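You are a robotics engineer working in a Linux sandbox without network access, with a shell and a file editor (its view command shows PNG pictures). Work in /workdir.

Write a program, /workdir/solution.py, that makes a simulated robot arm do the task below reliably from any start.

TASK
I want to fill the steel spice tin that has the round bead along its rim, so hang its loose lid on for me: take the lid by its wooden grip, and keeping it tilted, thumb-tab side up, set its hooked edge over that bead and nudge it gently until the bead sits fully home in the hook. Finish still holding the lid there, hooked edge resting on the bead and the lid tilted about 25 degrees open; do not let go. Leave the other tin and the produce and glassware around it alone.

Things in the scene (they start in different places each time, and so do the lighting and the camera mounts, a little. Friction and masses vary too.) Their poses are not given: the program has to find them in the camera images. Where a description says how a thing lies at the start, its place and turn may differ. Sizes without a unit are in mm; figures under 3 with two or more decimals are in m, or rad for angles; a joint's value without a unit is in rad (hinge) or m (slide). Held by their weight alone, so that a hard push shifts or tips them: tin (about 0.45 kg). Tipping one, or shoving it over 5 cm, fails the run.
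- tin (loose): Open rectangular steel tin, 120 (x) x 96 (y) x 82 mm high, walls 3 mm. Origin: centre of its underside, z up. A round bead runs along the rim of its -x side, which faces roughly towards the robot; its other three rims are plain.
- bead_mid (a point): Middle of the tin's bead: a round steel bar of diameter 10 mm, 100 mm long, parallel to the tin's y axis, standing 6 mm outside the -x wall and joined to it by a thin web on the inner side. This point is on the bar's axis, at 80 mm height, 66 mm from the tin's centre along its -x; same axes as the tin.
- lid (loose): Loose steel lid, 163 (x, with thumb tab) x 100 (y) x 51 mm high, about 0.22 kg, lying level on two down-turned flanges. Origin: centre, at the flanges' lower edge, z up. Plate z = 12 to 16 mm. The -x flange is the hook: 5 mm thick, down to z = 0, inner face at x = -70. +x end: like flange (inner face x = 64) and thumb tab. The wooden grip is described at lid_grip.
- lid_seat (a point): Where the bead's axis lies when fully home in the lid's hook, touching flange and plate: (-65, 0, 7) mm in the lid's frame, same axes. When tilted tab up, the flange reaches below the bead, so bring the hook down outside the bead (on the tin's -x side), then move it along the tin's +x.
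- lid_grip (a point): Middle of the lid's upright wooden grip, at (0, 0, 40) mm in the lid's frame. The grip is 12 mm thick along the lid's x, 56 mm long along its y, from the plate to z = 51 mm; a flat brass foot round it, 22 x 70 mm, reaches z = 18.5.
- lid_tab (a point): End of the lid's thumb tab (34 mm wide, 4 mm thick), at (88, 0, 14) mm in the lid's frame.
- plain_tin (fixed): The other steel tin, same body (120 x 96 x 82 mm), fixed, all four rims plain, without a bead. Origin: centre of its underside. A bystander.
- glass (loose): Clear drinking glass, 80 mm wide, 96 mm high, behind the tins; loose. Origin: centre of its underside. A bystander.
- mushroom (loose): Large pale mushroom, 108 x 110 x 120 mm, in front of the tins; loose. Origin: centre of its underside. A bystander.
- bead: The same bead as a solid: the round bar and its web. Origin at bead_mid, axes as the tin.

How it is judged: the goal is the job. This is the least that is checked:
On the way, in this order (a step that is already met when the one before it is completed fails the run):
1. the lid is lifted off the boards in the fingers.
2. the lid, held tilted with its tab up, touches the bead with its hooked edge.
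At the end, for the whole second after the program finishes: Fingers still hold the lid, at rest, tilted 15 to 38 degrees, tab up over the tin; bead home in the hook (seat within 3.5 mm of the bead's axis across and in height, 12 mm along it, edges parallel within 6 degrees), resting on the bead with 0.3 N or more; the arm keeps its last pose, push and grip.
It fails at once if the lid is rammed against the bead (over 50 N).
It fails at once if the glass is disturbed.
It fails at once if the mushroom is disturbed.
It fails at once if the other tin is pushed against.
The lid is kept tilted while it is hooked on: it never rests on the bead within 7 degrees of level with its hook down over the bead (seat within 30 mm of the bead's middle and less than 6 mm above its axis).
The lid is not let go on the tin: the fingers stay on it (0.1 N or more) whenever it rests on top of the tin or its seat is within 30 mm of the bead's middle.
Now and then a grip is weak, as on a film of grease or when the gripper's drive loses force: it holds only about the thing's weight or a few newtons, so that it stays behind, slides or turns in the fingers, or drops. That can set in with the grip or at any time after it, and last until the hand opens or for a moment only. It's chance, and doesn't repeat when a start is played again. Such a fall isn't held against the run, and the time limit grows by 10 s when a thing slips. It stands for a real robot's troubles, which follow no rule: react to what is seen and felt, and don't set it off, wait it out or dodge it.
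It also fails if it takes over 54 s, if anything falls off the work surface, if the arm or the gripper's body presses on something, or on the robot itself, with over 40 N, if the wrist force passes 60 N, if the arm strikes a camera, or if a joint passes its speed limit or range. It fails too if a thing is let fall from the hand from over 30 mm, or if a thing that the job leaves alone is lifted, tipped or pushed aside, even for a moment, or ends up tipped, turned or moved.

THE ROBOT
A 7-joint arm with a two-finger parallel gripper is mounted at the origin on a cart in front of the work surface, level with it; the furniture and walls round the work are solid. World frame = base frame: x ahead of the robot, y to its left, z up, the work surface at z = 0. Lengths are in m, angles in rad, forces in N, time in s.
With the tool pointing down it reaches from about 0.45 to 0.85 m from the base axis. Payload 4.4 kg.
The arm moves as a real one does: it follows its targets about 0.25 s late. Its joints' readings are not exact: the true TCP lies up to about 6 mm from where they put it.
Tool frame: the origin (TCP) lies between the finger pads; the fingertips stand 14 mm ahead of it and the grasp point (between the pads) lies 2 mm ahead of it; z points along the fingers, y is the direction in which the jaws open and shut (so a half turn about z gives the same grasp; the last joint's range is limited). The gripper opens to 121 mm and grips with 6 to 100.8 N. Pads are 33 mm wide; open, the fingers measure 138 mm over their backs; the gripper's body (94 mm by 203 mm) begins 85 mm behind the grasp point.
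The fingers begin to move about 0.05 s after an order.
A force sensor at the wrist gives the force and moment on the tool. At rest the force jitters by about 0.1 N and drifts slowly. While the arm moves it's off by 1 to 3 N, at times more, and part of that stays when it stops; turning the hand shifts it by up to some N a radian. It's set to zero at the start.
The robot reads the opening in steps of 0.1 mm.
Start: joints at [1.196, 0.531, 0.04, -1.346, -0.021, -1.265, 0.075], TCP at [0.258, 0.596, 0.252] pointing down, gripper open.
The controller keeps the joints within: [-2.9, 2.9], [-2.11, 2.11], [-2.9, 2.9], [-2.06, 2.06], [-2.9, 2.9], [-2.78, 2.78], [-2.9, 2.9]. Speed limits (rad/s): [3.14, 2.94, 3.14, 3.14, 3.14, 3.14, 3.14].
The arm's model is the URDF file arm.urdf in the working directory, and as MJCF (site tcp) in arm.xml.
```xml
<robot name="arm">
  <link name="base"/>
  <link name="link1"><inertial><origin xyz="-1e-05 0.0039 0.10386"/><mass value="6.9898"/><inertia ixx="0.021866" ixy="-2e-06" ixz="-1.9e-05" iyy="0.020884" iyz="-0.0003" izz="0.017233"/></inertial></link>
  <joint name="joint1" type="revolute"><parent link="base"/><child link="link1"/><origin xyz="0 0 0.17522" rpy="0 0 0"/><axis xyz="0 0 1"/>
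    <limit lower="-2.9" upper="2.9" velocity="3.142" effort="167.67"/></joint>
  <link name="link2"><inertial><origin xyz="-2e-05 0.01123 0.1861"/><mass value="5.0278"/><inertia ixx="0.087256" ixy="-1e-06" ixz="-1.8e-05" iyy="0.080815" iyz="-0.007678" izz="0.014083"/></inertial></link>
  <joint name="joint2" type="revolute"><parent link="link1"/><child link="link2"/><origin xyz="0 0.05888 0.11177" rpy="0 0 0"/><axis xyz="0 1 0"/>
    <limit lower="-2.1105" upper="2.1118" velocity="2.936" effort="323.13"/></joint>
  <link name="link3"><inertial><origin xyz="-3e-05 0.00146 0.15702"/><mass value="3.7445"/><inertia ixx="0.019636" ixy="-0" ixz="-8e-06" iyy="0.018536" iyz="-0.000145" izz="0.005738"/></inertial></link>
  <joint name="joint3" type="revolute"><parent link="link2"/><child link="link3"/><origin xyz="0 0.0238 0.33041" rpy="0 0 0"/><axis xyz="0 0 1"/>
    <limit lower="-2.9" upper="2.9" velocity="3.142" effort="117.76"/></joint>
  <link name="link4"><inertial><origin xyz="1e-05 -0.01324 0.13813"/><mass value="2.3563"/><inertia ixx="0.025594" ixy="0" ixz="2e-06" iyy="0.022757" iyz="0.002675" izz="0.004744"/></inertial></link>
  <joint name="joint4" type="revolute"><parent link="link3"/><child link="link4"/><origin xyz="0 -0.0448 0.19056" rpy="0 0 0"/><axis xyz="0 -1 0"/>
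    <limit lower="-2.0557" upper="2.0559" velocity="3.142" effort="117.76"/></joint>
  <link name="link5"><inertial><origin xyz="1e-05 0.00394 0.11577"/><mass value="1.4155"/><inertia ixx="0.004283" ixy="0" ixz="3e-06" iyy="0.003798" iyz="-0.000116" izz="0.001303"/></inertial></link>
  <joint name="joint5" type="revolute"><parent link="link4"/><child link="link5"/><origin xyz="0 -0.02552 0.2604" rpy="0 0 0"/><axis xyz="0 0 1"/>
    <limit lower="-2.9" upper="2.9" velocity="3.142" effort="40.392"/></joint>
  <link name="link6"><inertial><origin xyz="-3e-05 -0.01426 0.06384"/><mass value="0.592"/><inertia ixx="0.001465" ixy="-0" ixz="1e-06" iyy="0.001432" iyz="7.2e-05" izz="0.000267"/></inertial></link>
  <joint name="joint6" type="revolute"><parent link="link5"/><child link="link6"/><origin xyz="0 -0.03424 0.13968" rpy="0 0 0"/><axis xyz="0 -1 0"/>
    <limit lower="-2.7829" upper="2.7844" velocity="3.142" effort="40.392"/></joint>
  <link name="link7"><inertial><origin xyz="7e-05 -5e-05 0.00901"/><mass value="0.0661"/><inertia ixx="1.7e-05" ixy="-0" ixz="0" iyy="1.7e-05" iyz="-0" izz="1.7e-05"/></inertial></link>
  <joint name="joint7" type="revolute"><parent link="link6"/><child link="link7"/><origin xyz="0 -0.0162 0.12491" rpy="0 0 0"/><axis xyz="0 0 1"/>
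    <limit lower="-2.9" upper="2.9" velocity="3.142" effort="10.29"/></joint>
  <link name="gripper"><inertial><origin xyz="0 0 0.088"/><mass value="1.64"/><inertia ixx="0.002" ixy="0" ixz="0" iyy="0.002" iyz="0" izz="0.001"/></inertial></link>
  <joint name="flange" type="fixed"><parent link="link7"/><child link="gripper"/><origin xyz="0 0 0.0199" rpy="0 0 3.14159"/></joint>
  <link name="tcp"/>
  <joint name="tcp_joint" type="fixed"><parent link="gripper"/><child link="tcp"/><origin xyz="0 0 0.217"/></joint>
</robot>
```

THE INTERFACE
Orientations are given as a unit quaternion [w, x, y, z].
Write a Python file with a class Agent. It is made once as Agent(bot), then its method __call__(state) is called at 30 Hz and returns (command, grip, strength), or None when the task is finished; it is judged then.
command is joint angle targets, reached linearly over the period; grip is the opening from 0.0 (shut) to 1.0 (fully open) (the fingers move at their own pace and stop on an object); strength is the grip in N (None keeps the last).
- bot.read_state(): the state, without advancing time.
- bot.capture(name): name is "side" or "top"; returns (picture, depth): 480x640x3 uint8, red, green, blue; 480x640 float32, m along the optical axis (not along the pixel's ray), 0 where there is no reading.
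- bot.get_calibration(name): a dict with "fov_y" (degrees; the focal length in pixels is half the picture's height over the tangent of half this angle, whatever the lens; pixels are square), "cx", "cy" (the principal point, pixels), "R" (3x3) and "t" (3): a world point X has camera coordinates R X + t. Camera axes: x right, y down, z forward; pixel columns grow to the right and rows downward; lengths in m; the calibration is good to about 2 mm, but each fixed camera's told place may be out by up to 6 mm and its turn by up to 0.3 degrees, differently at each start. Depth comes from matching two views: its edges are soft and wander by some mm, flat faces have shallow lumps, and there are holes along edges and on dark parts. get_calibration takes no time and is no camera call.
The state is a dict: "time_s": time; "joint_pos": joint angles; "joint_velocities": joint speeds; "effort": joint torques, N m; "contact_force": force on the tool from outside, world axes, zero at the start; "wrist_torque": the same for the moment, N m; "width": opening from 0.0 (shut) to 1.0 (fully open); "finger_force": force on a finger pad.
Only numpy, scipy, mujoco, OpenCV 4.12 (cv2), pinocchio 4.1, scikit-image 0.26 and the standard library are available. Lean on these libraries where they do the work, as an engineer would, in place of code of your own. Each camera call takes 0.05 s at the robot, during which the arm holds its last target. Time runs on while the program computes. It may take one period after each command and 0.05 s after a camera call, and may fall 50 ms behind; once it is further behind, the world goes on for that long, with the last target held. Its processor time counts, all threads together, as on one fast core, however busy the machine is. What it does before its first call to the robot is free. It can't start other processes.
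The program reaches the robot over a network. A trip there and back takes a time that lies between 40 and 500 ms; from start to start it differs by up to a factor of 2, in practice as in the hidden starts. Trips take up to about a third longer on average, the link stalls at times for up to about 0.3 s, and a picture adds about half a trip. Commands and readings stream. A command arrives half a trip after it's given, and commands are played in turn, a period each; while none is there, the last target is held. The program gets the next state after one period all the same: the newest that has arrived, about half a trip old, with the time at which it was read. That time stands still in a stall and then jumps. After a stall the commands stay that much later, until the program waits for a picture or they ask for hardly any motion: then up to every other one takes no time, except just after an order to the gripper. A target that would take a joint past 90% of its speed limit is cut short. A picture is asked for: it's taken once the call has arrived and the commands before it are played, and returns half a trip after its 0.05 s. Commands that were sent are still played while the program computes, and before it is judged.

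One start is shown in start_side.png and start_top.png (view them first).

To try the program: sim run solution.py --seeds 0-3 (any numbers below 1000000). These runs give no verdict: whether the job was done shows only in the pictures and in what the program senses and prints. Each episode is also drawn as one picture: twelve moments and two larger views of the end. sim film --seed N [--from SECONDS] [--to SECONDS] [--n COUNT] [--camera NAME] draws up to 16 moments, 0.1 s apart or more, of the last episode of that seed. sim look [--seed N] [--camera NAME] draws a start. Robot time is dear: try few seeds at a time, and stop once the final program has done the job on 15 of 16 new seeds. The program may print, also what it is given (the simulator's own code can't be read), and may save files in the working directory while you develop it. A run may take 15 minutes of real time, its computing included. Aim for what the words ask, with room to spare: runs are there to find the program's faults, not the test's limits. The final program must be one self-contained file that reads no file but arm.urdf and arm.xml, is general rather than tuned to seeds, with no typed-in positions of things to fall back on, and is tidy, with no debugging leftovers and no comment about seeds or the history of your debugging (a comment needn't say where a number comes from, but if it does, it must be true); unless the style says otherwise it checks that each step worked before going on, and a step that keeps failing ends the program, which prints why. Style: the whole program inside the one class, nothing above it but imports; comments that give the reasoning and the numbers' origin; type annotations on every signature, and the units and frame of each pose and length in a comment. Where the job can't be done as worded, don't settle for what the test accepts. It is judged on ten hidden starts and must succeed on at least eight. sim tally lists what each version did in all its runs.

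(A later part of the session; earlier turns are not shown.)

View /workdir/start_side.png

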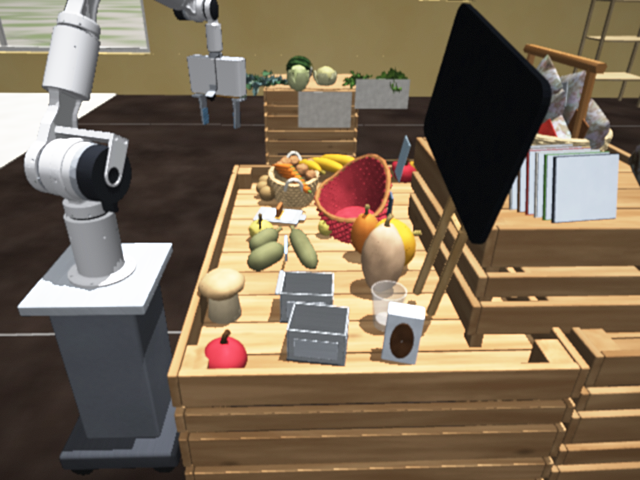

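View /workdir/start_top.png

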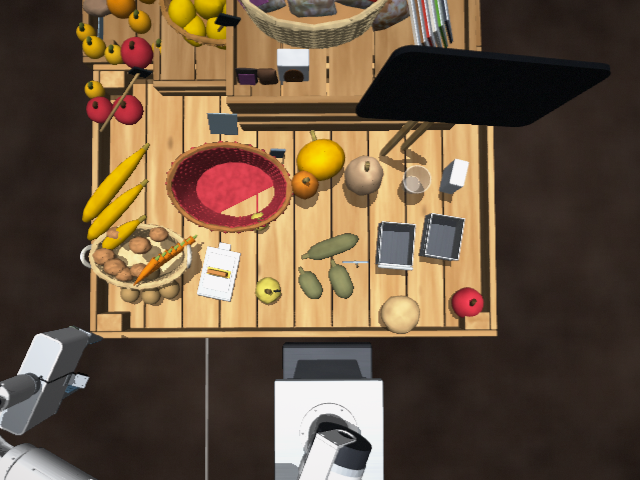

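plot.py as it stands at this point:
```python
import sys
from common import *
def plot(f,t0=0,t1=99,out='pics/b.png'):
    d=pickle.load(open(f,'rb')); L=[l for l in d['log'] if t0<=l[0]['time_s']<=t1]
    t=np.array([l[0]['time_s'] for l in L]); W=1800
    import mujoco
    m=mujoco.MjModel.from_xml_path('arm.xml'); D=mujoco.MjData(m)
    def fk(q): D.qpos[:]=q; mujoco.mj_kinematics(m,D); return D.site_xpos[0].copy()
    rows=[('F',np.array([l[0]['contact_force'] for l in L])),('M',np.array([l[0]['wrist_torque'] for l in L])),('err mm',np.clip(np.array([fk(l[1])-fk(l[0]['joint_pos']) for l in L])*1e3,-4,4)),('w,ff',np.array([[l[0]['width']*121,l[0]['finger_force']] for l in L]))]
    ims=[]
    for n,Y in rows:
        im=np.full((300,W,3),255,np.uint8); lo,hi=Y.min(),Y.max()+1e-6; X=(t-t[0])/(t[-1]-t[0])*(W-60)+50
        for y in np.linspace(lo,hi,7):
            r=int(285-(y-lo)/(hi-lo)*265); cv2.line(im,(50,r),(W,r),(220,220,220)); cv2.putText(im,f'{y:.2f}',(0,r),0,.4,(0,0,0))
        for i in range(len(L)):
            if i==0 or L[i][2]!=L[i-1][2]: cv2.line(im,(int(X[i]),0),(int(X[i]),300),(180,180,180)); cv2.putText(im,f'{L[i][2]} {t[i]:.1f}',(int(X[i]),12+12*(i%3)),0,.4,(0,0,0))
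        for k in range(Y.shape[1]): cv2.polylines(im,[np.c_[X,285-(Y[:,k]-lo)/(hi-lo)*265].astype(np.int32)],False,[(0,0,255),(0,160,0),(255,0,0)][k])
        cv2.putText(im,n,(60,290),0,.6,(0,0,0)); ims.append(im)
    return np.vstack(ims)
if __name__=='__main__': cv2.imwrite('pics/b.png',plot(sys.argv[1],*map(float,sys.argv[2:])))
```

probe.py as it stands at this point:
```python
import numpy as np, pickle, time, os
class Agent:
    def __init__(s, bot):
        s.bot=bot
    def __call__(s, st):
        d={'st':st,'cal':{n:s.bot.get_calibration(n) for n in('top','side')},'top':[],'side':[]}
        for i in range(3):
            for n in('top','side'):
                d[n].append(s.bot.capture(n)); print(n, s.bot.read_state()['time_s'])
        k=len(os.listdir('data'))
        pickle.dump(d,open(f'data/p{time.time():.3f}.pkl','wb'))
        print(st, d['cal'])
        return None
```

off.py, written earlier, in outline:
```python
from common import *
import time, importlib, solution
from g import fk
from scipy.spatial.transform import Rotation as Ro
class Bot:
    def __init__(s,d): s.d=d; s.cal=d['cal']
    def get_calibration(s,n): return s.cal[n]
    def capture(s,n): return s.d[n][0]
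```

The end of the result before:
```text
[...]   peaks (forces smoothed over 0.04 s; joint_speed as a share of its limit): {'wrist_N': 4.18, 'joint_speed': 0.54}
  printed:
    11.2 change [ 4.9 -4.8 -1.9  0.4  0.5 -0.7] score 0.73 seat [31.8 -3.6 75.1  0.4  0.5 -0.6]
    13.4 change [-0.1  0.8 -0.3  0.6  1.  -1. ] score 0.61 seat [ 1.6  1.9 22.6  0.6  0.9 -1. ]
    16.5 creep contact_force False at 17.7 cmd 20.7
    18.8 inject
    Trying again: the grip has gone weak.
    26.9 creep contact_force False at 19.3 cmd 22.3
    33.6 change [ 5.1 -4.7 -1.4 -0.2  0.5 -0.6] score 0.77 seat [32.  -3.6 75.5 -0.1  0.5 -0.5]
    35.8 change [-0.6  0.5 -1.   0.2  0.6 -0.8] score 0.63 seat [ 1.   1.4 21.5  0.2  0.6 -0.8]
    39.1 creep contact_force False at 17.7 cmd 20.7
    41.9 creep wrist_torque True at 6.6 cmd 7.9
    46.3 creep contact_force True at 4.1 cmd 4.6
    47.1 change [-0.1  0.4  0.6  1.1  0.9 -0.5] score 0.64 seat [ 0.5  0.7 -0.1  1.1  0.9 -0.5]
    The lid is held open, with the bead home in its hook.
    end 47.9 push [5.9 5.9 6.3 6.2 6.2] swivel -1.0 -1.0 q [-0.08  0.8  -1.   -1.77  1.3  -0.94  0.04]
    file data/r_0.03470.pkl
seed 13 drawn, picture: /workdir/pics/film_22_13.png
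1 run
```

```bash
cd /workdir; python - <<'E'
from plot import *
f='data/r_0.01219.pkl'
d=pickle.load(open(f,'rb'))
cv2.imwrite('pics/b.png',plot(f,3,14))
ims=[cv2.resize(s[2][0][170:345,150:500],None,fx=2.5,fy=2.5,interpolation=cv2.INTER_CUBIC) for s in d['shots'] if s[0]=='top'][:2]
ims2=[cv2.resize(s[2][0][160:335,150:500],None,fx=2.5,fy=2.5,interpolation=cv2.INTER_CUBIC) for s in d['shots'] if s[0]=='side']
cv2.imwrite('pics/a.png',np.vstack([np.hstack(ims),np.hstack([ims2[0],ims2[-1]])])[...,::-1])
print([(s[0],s[1]['time_s']) for s in d['shots']])
E
sim film --seed 11 --from 5 --to 13.5 --n 16; sim film --seed 10 --from 7 --to 25 --n 16 --camera top
```

View /workdir/pics/a.png

View /workdir/pics/b.png

```text
[('top', 0.0), ('side', 0.0), ('top', 10.225), ('top', 17.0583), ('top', 18.7333), ('side', 18.7333)]
picture: /workdir/pics/part_0_11.png
picture: /workdir/pics/part_1_10.png
```

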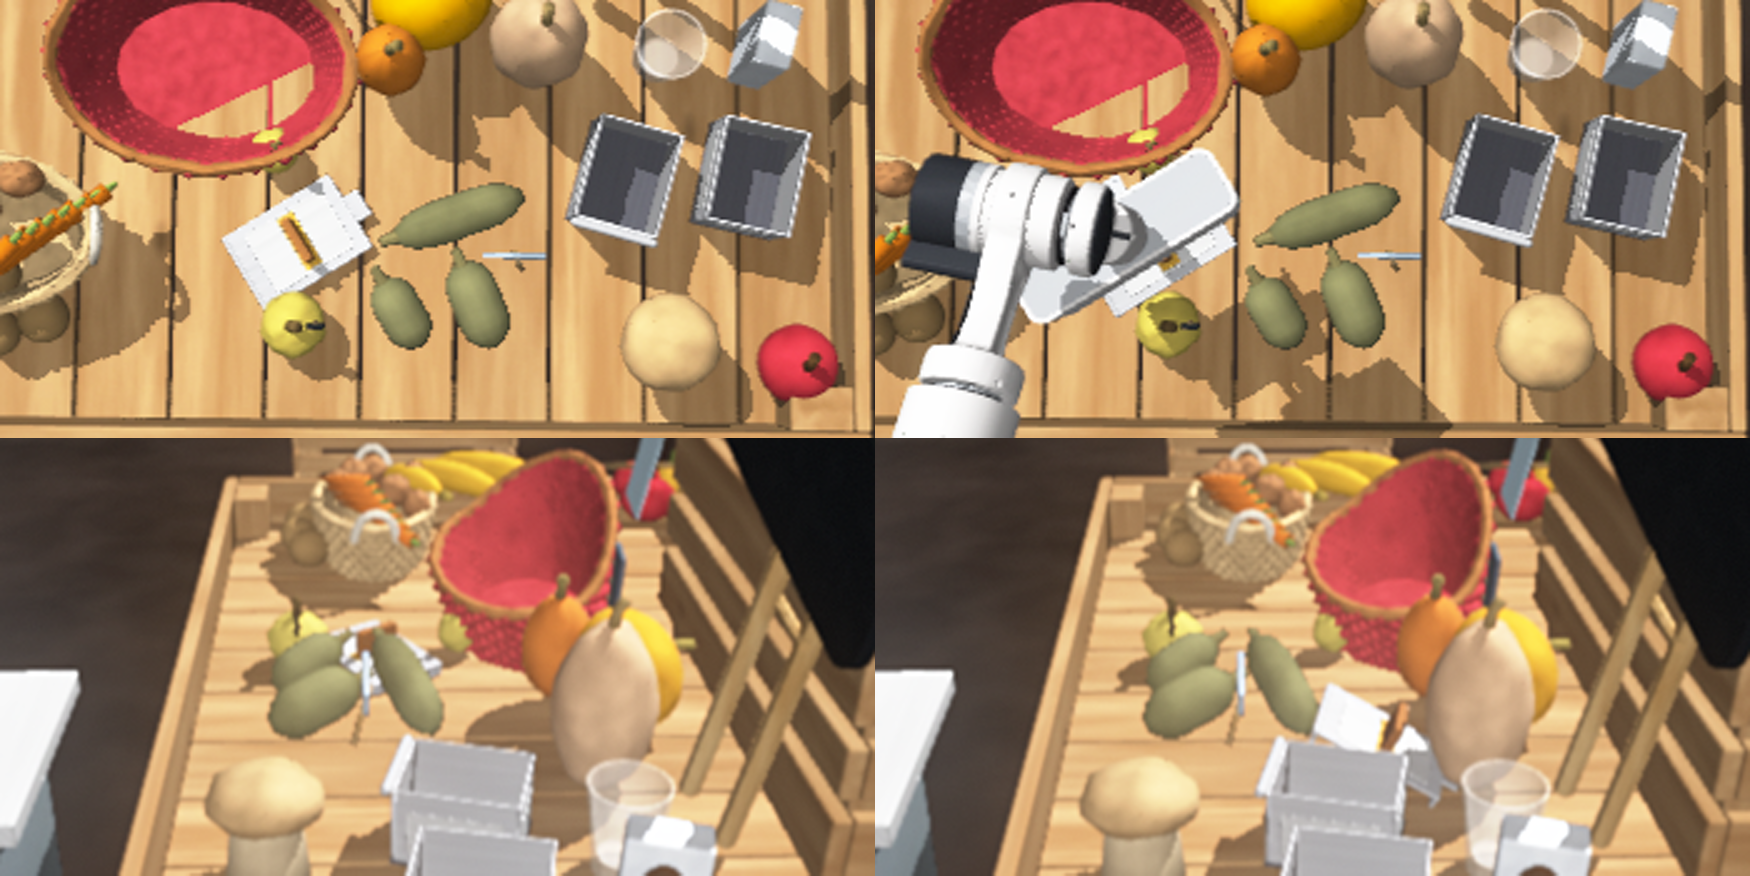

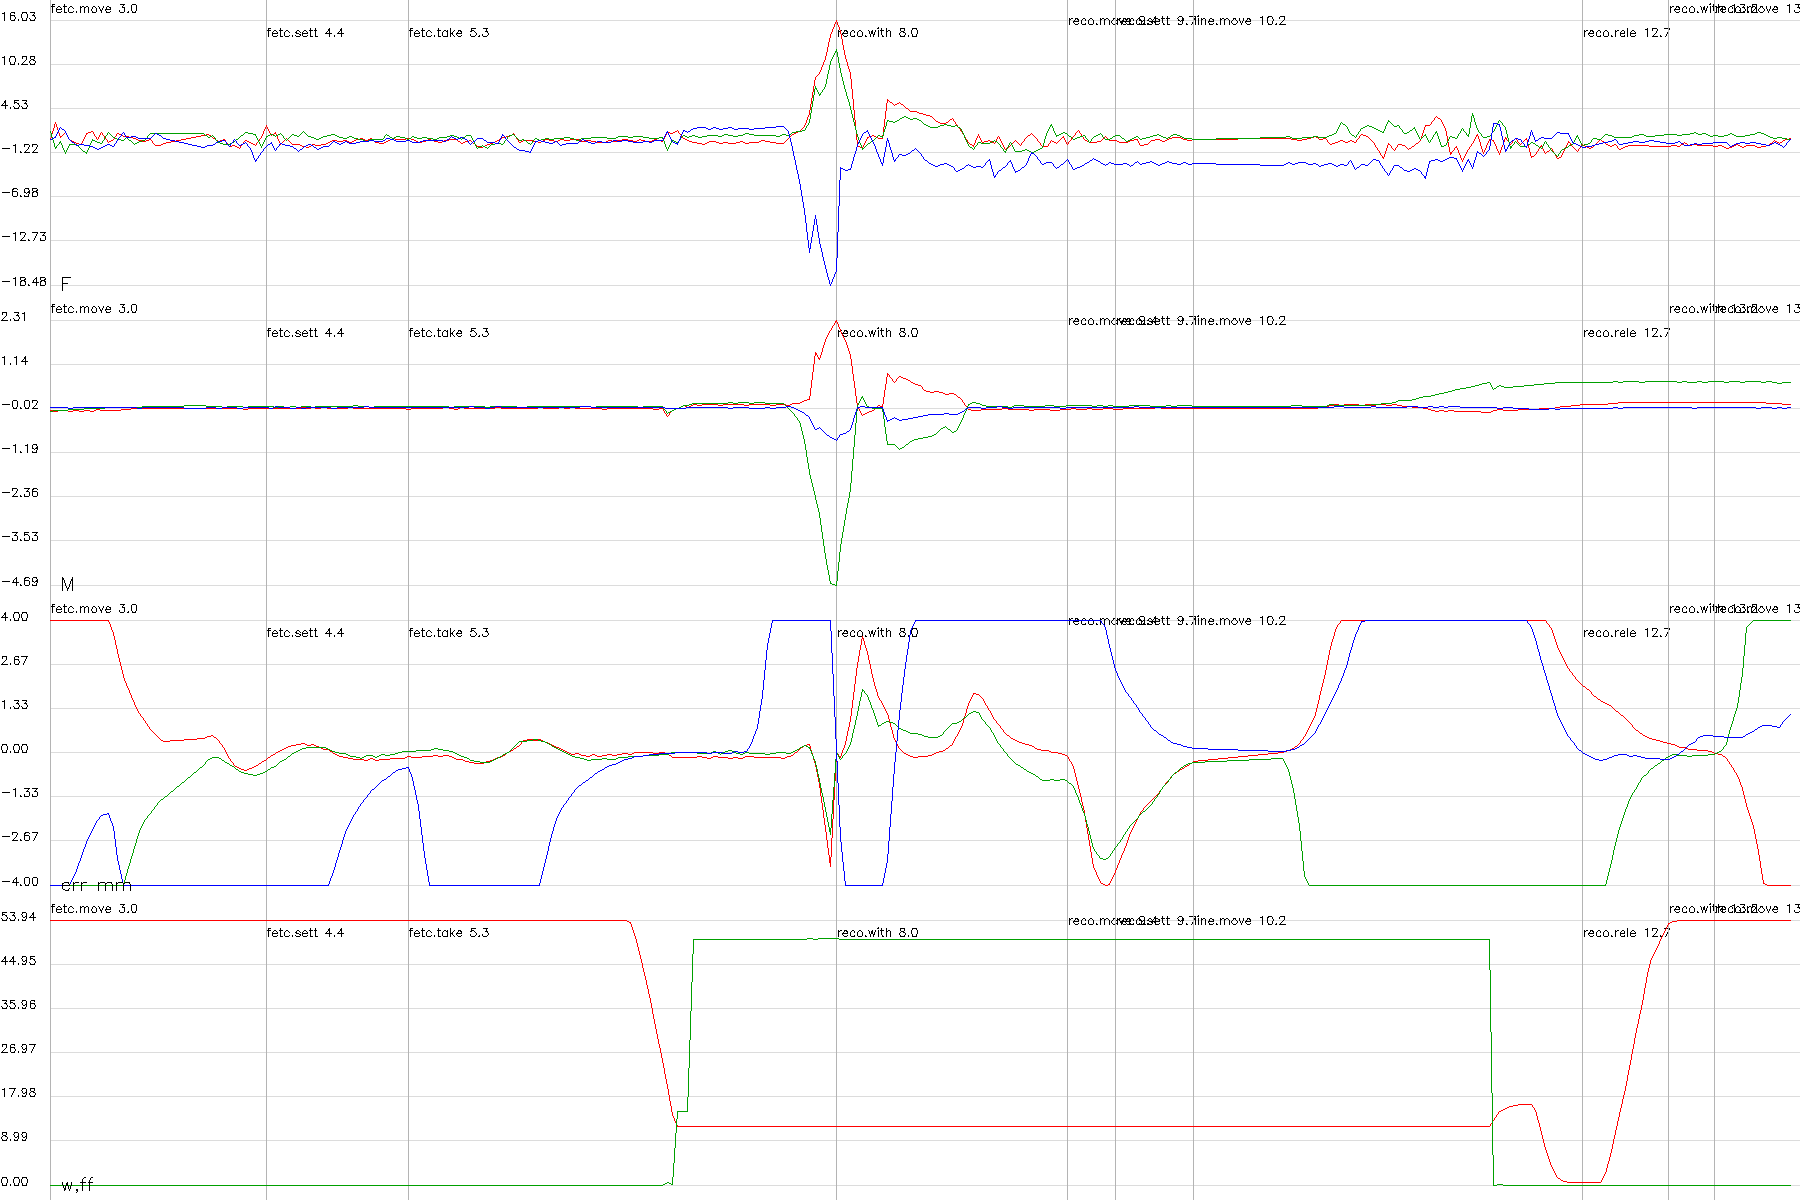

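View /workdir/pics/part_1_10.png

View /workdir/pics/part_0_11.png

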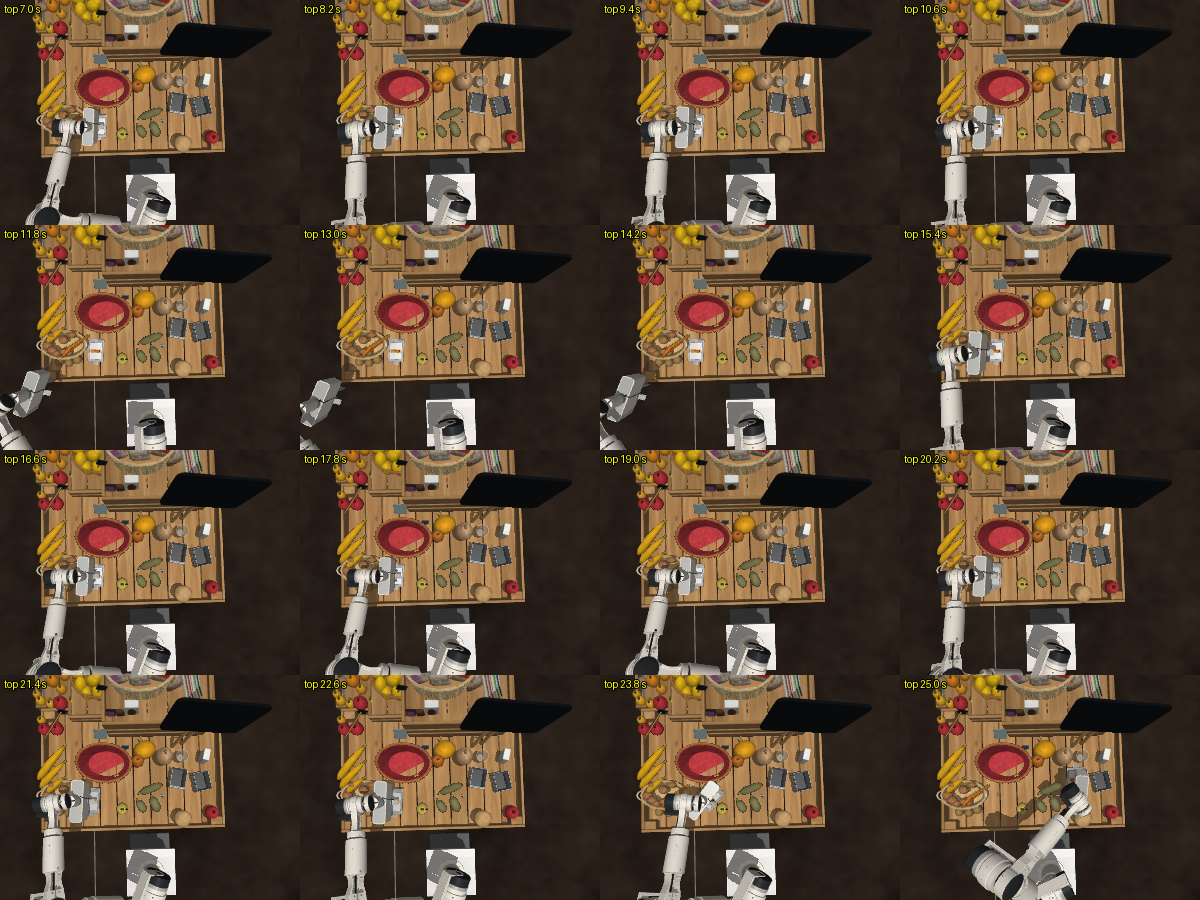

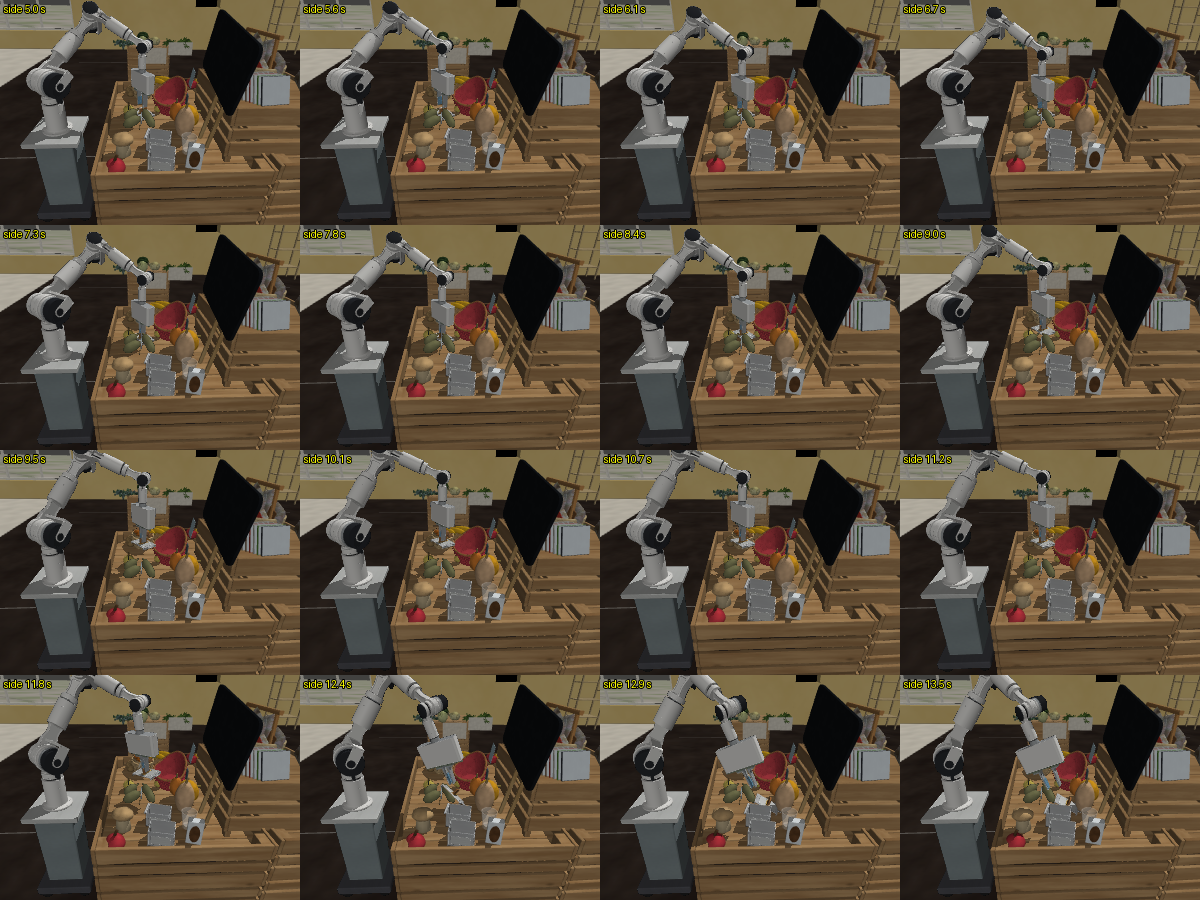

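```bash
cd /workdir; mkdir -p starts; cat > probe.py <<'E'
import pickle
class Agent:
    def __init__(s, bot): s.bot=bot
    def __call__(s, st):
        d={'st':st,'cal':{n:s.bot.get_calibration(n) for n in('top','side')}}
        for n in('top','side'): d[n]=[s.bot.capture(n)]
        t=d['cal']['top']['t'][0]; pickle.dump(d,open('starts/%.6f.pkl'%t,'wb')); print('%.6f'%t)
E
sim run probe.py --seeds 10-45 > p.txt; python - <<'E'
import re,os
for s,t in re.findall(r'seed (\d+): ran.*?printed:\s+(\S+)',open('p.txt').read(),re.S): os.rename(f'starts/{t}.pkl',f'data/s{s}.pkl')
E
cat > stats.py <<'E'
from off import *
import re
seeds=sorted(int(re.findall(r'\d+',f)[0]) for f in glob.glob('data/s*.pkl')); tiles=[]
for s in seeds:
    d=load(s); a=solution.Agent(Bot(d)); top=a._look('top')
    try:
        tin,oth=a._find_tins(top); lid=a._find_lid(top,False); a.tin=tin; side=a._look('side'); p=side.camera.pose[:3,3].copy(); a._align_side(side,tin,oth); a._plan_grasp(lid,top)
    except Exception as e: print(s,'FAIL',e); continue
    P=top.points[top.depth>0]; G=top.grey[top.depth>0]
    x,y,z=a._apply(np.linalg.inv(lid),P).T; k=((z>.03)|((z>.012)&(G<.4)))&~a._inside(x,y,-.03,.03,.046)
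    dx,dy=abs(x[k]+.003)-.072,abs(y[k])-.05; sd=np.hypot(np.maximum(dx,0),np.maximum(dy,0))+np.minimum(np.maximum(dx,dy),0)
    x,y,z=a._apply(np.linalg.inv(tin),P).T; k=(abs(y)<.056)&(x<-.076)&(z>.06)&(G<.5)
    print(s,'tin',v6(tin)[[0,1,5]],'lid',v6(lid)[[0,1,5]],'lidgap %.0f'%(np.sort(sd)[3]*1e3),'front gap %.0f'%(-1e3*(np.sort(x[k])[-3]+.066)),'side',((side.camera.pose[:3,3]-p)*1e3).round(1)[:2],'rim %.1f'%a._rim_score(side,True)(tin[None])[0],a.lid_swivel,a.tin_swivel,np.degrees(np.arccos(-a.grasp[2,2])).round())
    if s>=10:
        im=cv2.resize(d['top'][0][0][190:330,170:490],None,fx=1.5,fy=1.5,interpolation=cv2.INTER_CUBIC)
        for T,Q in((lid,[(-75,-50,16),(69,-50,16),(88,0,16),(69,50,16),(-75,50,16)]),(tin,[(-71,-48,82),(60,-48,82),(60,48,82),(-71,48,82)])):
            uv=(a._project(top.camera,a._apply(T,np.array(Q)*1e-3))[0]-(170,190)+.5)*1.5-.5; cv2.polylines(im,[(uv*16).astype(np.int32)],True,(0,0,255),1,cv2.LINE_AA,4)
        cv2.putText(im,str(s),(220,20),0,.6,(0,0,0),2); tiles.append(im)
while len(tiles)%4: tiles.append(0*tiles[0])
cv2.imwrite('pics/a.png',np.vstack([np.hstack(tiles[i:i+4]) for i in range(0,len(tiles),4)])[...,::-1])
E
python stats.py
```

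View /workdir/pics/a.png

```text
0 tin [ 538.3 -191.7  -15.7] lid [429.9 295.4 156.7] lidgap 2 front gap 37 side [ 4.  -1.3] rim 19.8 -1.0 -1.0 0.0
1 tin [ 561.7 -353.7   14.1] lid [411.7 305.5  -6.7] lidgap 28 front gap 86 side [-7.3 12.2] rim 20.6 -1.0 -1.0 0.0
2 tin [ 557.6 -183.1  -13.2] lid [434.3 290.   32.4] lidgap 1 front gap 42 side [ 2.1 -0.1] rim 18.7 -1.0 -1.0 0.0
3 tin [ 557.3 -350.4    3.1] lid [485.7 277.8 177.8] lidgap 3 front gap 75 side [-3.5 -4.5] rim 25.6 -1.0 -1.0 0.0
4 tin [ 586.8 -203.9  -13.8] lid [436.4 305.1 162.1] lidgap 1 front gap 73 side [-4.9 10.8] rim 22.7 -1.0 -1.0 0.0
5 tin [ 539.4 -348.8   -7. ] lid [ 521.6  290.6 -106.1] lidgap 1 front gap 57 side [1.2 3.3] rim 29.7 -0.3 -1.0 0.0
6 tin [ 559.2 -194.5   -4. ] lid [420.9 260.  -19.6] lidgap -1 front gap 49 side [-3.2 -9.2] rim 22.5 -1.0 -1.0 0.0
7 tin [ 548.5 -334.5   -8.8] lid [441.6 274.5  -9.7] lidgap 7 front gap 67 side [ 5.9 -1.6] rim 26.7 -1.0 -1.0 0.0
10 tin [ 607.7 -186.   -11.5] lid [470.2 330.2 177. ] lidgap 1 front gap 137 side [ 0.9 -1.3] rim 18.3 -1.0 -1.0 0.0
11 tin [ 582.3 -203.7  -15.3] lid [506.1 170.9 -57.8] lidgap -7 front gap 74 side [-8.4 -0. ] rim 17.0 -1.0 -1.0 0.0
12 tin [ 603.1 -360.3  -10.6] lid [451.7 307.6  30.7] lidgap 2 front gap 129 side [3.8 2. ] rim 27.9 -1.0 -1.0 0.0
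13 tin [ 530.5 -340.4   -7.8] lid [472.9 277.2 -16.8] lidgap 3 front gap 44 side [5.5 3. ] rim 23.5 -1.0 -1.0 0.0
14 tin [ 557.2 -337.8   11.7] lid [431.5 322.   -5.1] lidgap 7 front gap 81 side [ 1.4 10.5] rim 22.5 -1.0 -1.0 0.0
15 tin [ 579.8 -177.2  -14.3] lid [458.  331.8  -3.9] lidgap 2 front gap 210 side [0.5 0.4] rim 21.0 -1.0 -1.0 0.0
16 tin [ 601.6 -373.6   -4.8] lid [515.9 267.4  79.2] lidgap 4 front gap 91 side [-4.6 -2.3] rim 30.9 -1.0 -1.0 0.0
17 tin [ 612.6 -202.4   -4.5] lid [405.6 310.8   2.2] lidgap 1 front gap 90 side [-2.5  5.6] rim 21.3 -1.0 -1.0 0.0
18 tin [ 561.  -348.1  -13.5] lid [435.6 306.3  35.7] lidgap 4 front gap 84 side [4.5 5.6] rim 24.7 -1.0 -1.0 0.0
19 tin [ 531.5 -347.   -14.1] lid [421.6 311.7   5.4] lidgap 2 front gap 39 side [ 3.4 10.8] rim 25.2 -1.0 -1.0 0.0
20 tin [ 595.2 -380.7    1.1] lid [436.2 284.5  -7.7] lidgap 2 front gap 115 side [-2.9 -1.2] rim 22.0 -1.0 -1.0 0.0
21 tin [ 586.9 -225.7   -1. ] lid [441.5 299.3  94.7] lidgap 2 front gap 70 side [8.9 8.8] rim 23.7 -1.0 -1.0 0.0
22 tin [ 545.3 -326.6    4.9] lid [460.8 314.9 -31.5] lidgap 4 front gap 74 side [0.3 2.2] rim 27.7 -1.0 -1.0 0.0
23 tin [ 594.5 -218.3  -12.7] lid [442.6 278.  -17.8] lidgap 2 front gap 122 side [3.1 2.3] rim 23.7 -1.0 -1.0 0.0
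24 tin [ 520.  -322.9    0.2] lid [430.3 289.8  -7.6] lidgap 4 front gap 47 side [-3.4 10.8] rim 28.5 -1.0 -1.0 0.0
25 tin [ 601.7 -213.7   -4.3] lid [473.2 273.7 -12.9] lidgap 2 front gap 84 side [-4.7 -5.5] rim 20.4 -1.0 -1.0 0.0
26 tin [ 572.  -194.3    6.6] lid [418.6 290.1  18.4] lidgap 2 front gap 106 side [-4.4  8.8] rim 21.4 -1.0 -1.0 0.0
27 tin [ 550.4 -367.3   -5.5] lid [447.4 314.2 -48.9] lidgap 28 front gap 59 side [ 3.5 -3.9] rim 23.2 -1.0 -1.0 0.0
28 tin [ 583.7 -178.1  -15.1] lid [474.7 253.9 127.6] lidgap 1 front gap 60 side [1.1 8.2] rim 20.9 -1.0 -1.0 0.0
29 tin [ 594.9 -189.    -7.2] lid [477.1 266.7 -27.1] lidgap 2 front gap 125 side [-2.5  0. ] rim 24.0 -1.0 -1.0 0.0
30 tin [ 538.8 -223.3    2.9] lid [431.9 283.6 -42. ] lidgap 12 front gap 70 side [-6.5 -2.8] rim 17.6 -1.0 -1.0 0.0
31 tin [ 581.4 -374.1   -1.7] lid [446.7 294.8 174.1] lidgap 26 front gap 93 side [12.   4.8] rim 28.8 -1.0 -1.0 0.0
32 tin [ 581.2 -302.7   -5.7] lid [452.3 326.  -48. ] lidgap 1 front gap 100 side [-0.4 11.6] rim 24.6 -1.0 -1.0 0.0
33 tin [ 592.7 -325.5   -7.8] lid [455.1 297.8 -52.3] lidgap 2 front gap 86 side [0.5 3. ] rim 20.3 -1.0 -1.0 0.0
34 tin [ 519.6 -186.8    4.9] lid [429.3 286.5   8.6] lidgap 20 front gap 55 side [-5.6 -6.3] rim 21.1 -1.0 -1.0 0.0
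35 tin [ 573.4 -337.1   14.3] lid [441.4 304.9 -40.2] lidgap 1 front gap 98 side [-0.   1.9] rim 20.7 -1.0 -1.0 0.0
36 tin [ 541.2 -198.3   -2.8] lid [417.1 304.2 141.4] lidgap 14 front gap 76 side [-3.  -4.4] rim 24.6 -1.0 -1.0 0.0
37 tin [ 596.4 -360.8    6.5] lid [389.7 317.5  89.7] lidgap 2 front gap 114 side [3.  0.8] rim 26.5 -1.0 -1.0 0.0
38 tin [ 538.9 -210.8    4.3] lid [456.6 320.8 -43.1] lidgap 2 front gap 67 side [-1.2  2.2] rim 23.3 -1.0 -1.0 0.0
39 tin [ 565.8 -357.4   -6.2] lid [452.3 295.1 -11.5] lidgap 3 front gap 79 side [-3.1 -1.9] rim 28.9 -1.0 -1.0 0.0
40 tin [ 519.7 -342.2  -14. ] lid [ 471.3  291.  -114.6] lidgap 1 front gap 88 side [-14.6 -10.8] rim 23.3 -0.3 -1.0 0.0
41 tin [ 604.  -181.6   10.5] lid [443.3 297.9  -6.5] lidgap 2 front gap 119 side [-3.2  5.4] rim 19.6 -1.0 -1.0 0.0
42 tin [ 584.4 -215.2    6.6] lid [473.6 291.5  60. ] lidgap 2 front gap 101 side [-1.1 -4.3] rim 24.0 -1.0 -1.0 0.0
43 tin [ 574.  -211.3   11.1] lid [401.  320.  104.9] lidgap 2 front gap 51 side [-5.2  6. ] rim 19.2 -1.0 -1.0 0.0
44 tin [ 606.  -198.9   15.4] lid [437.7 318.  178.6] lidgap 2 front gap 102 side [4.4 5.4] rim 14.9 -1.0 -1.0 0.0
45 tin [ 560.9 -205.8    9.9] lid [ 413.9  316.3 -104.7] lidgap 3 front gap 41 side [ 11.1 -11. ] rim 17.6 -0.3 -1.0 0.0
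```

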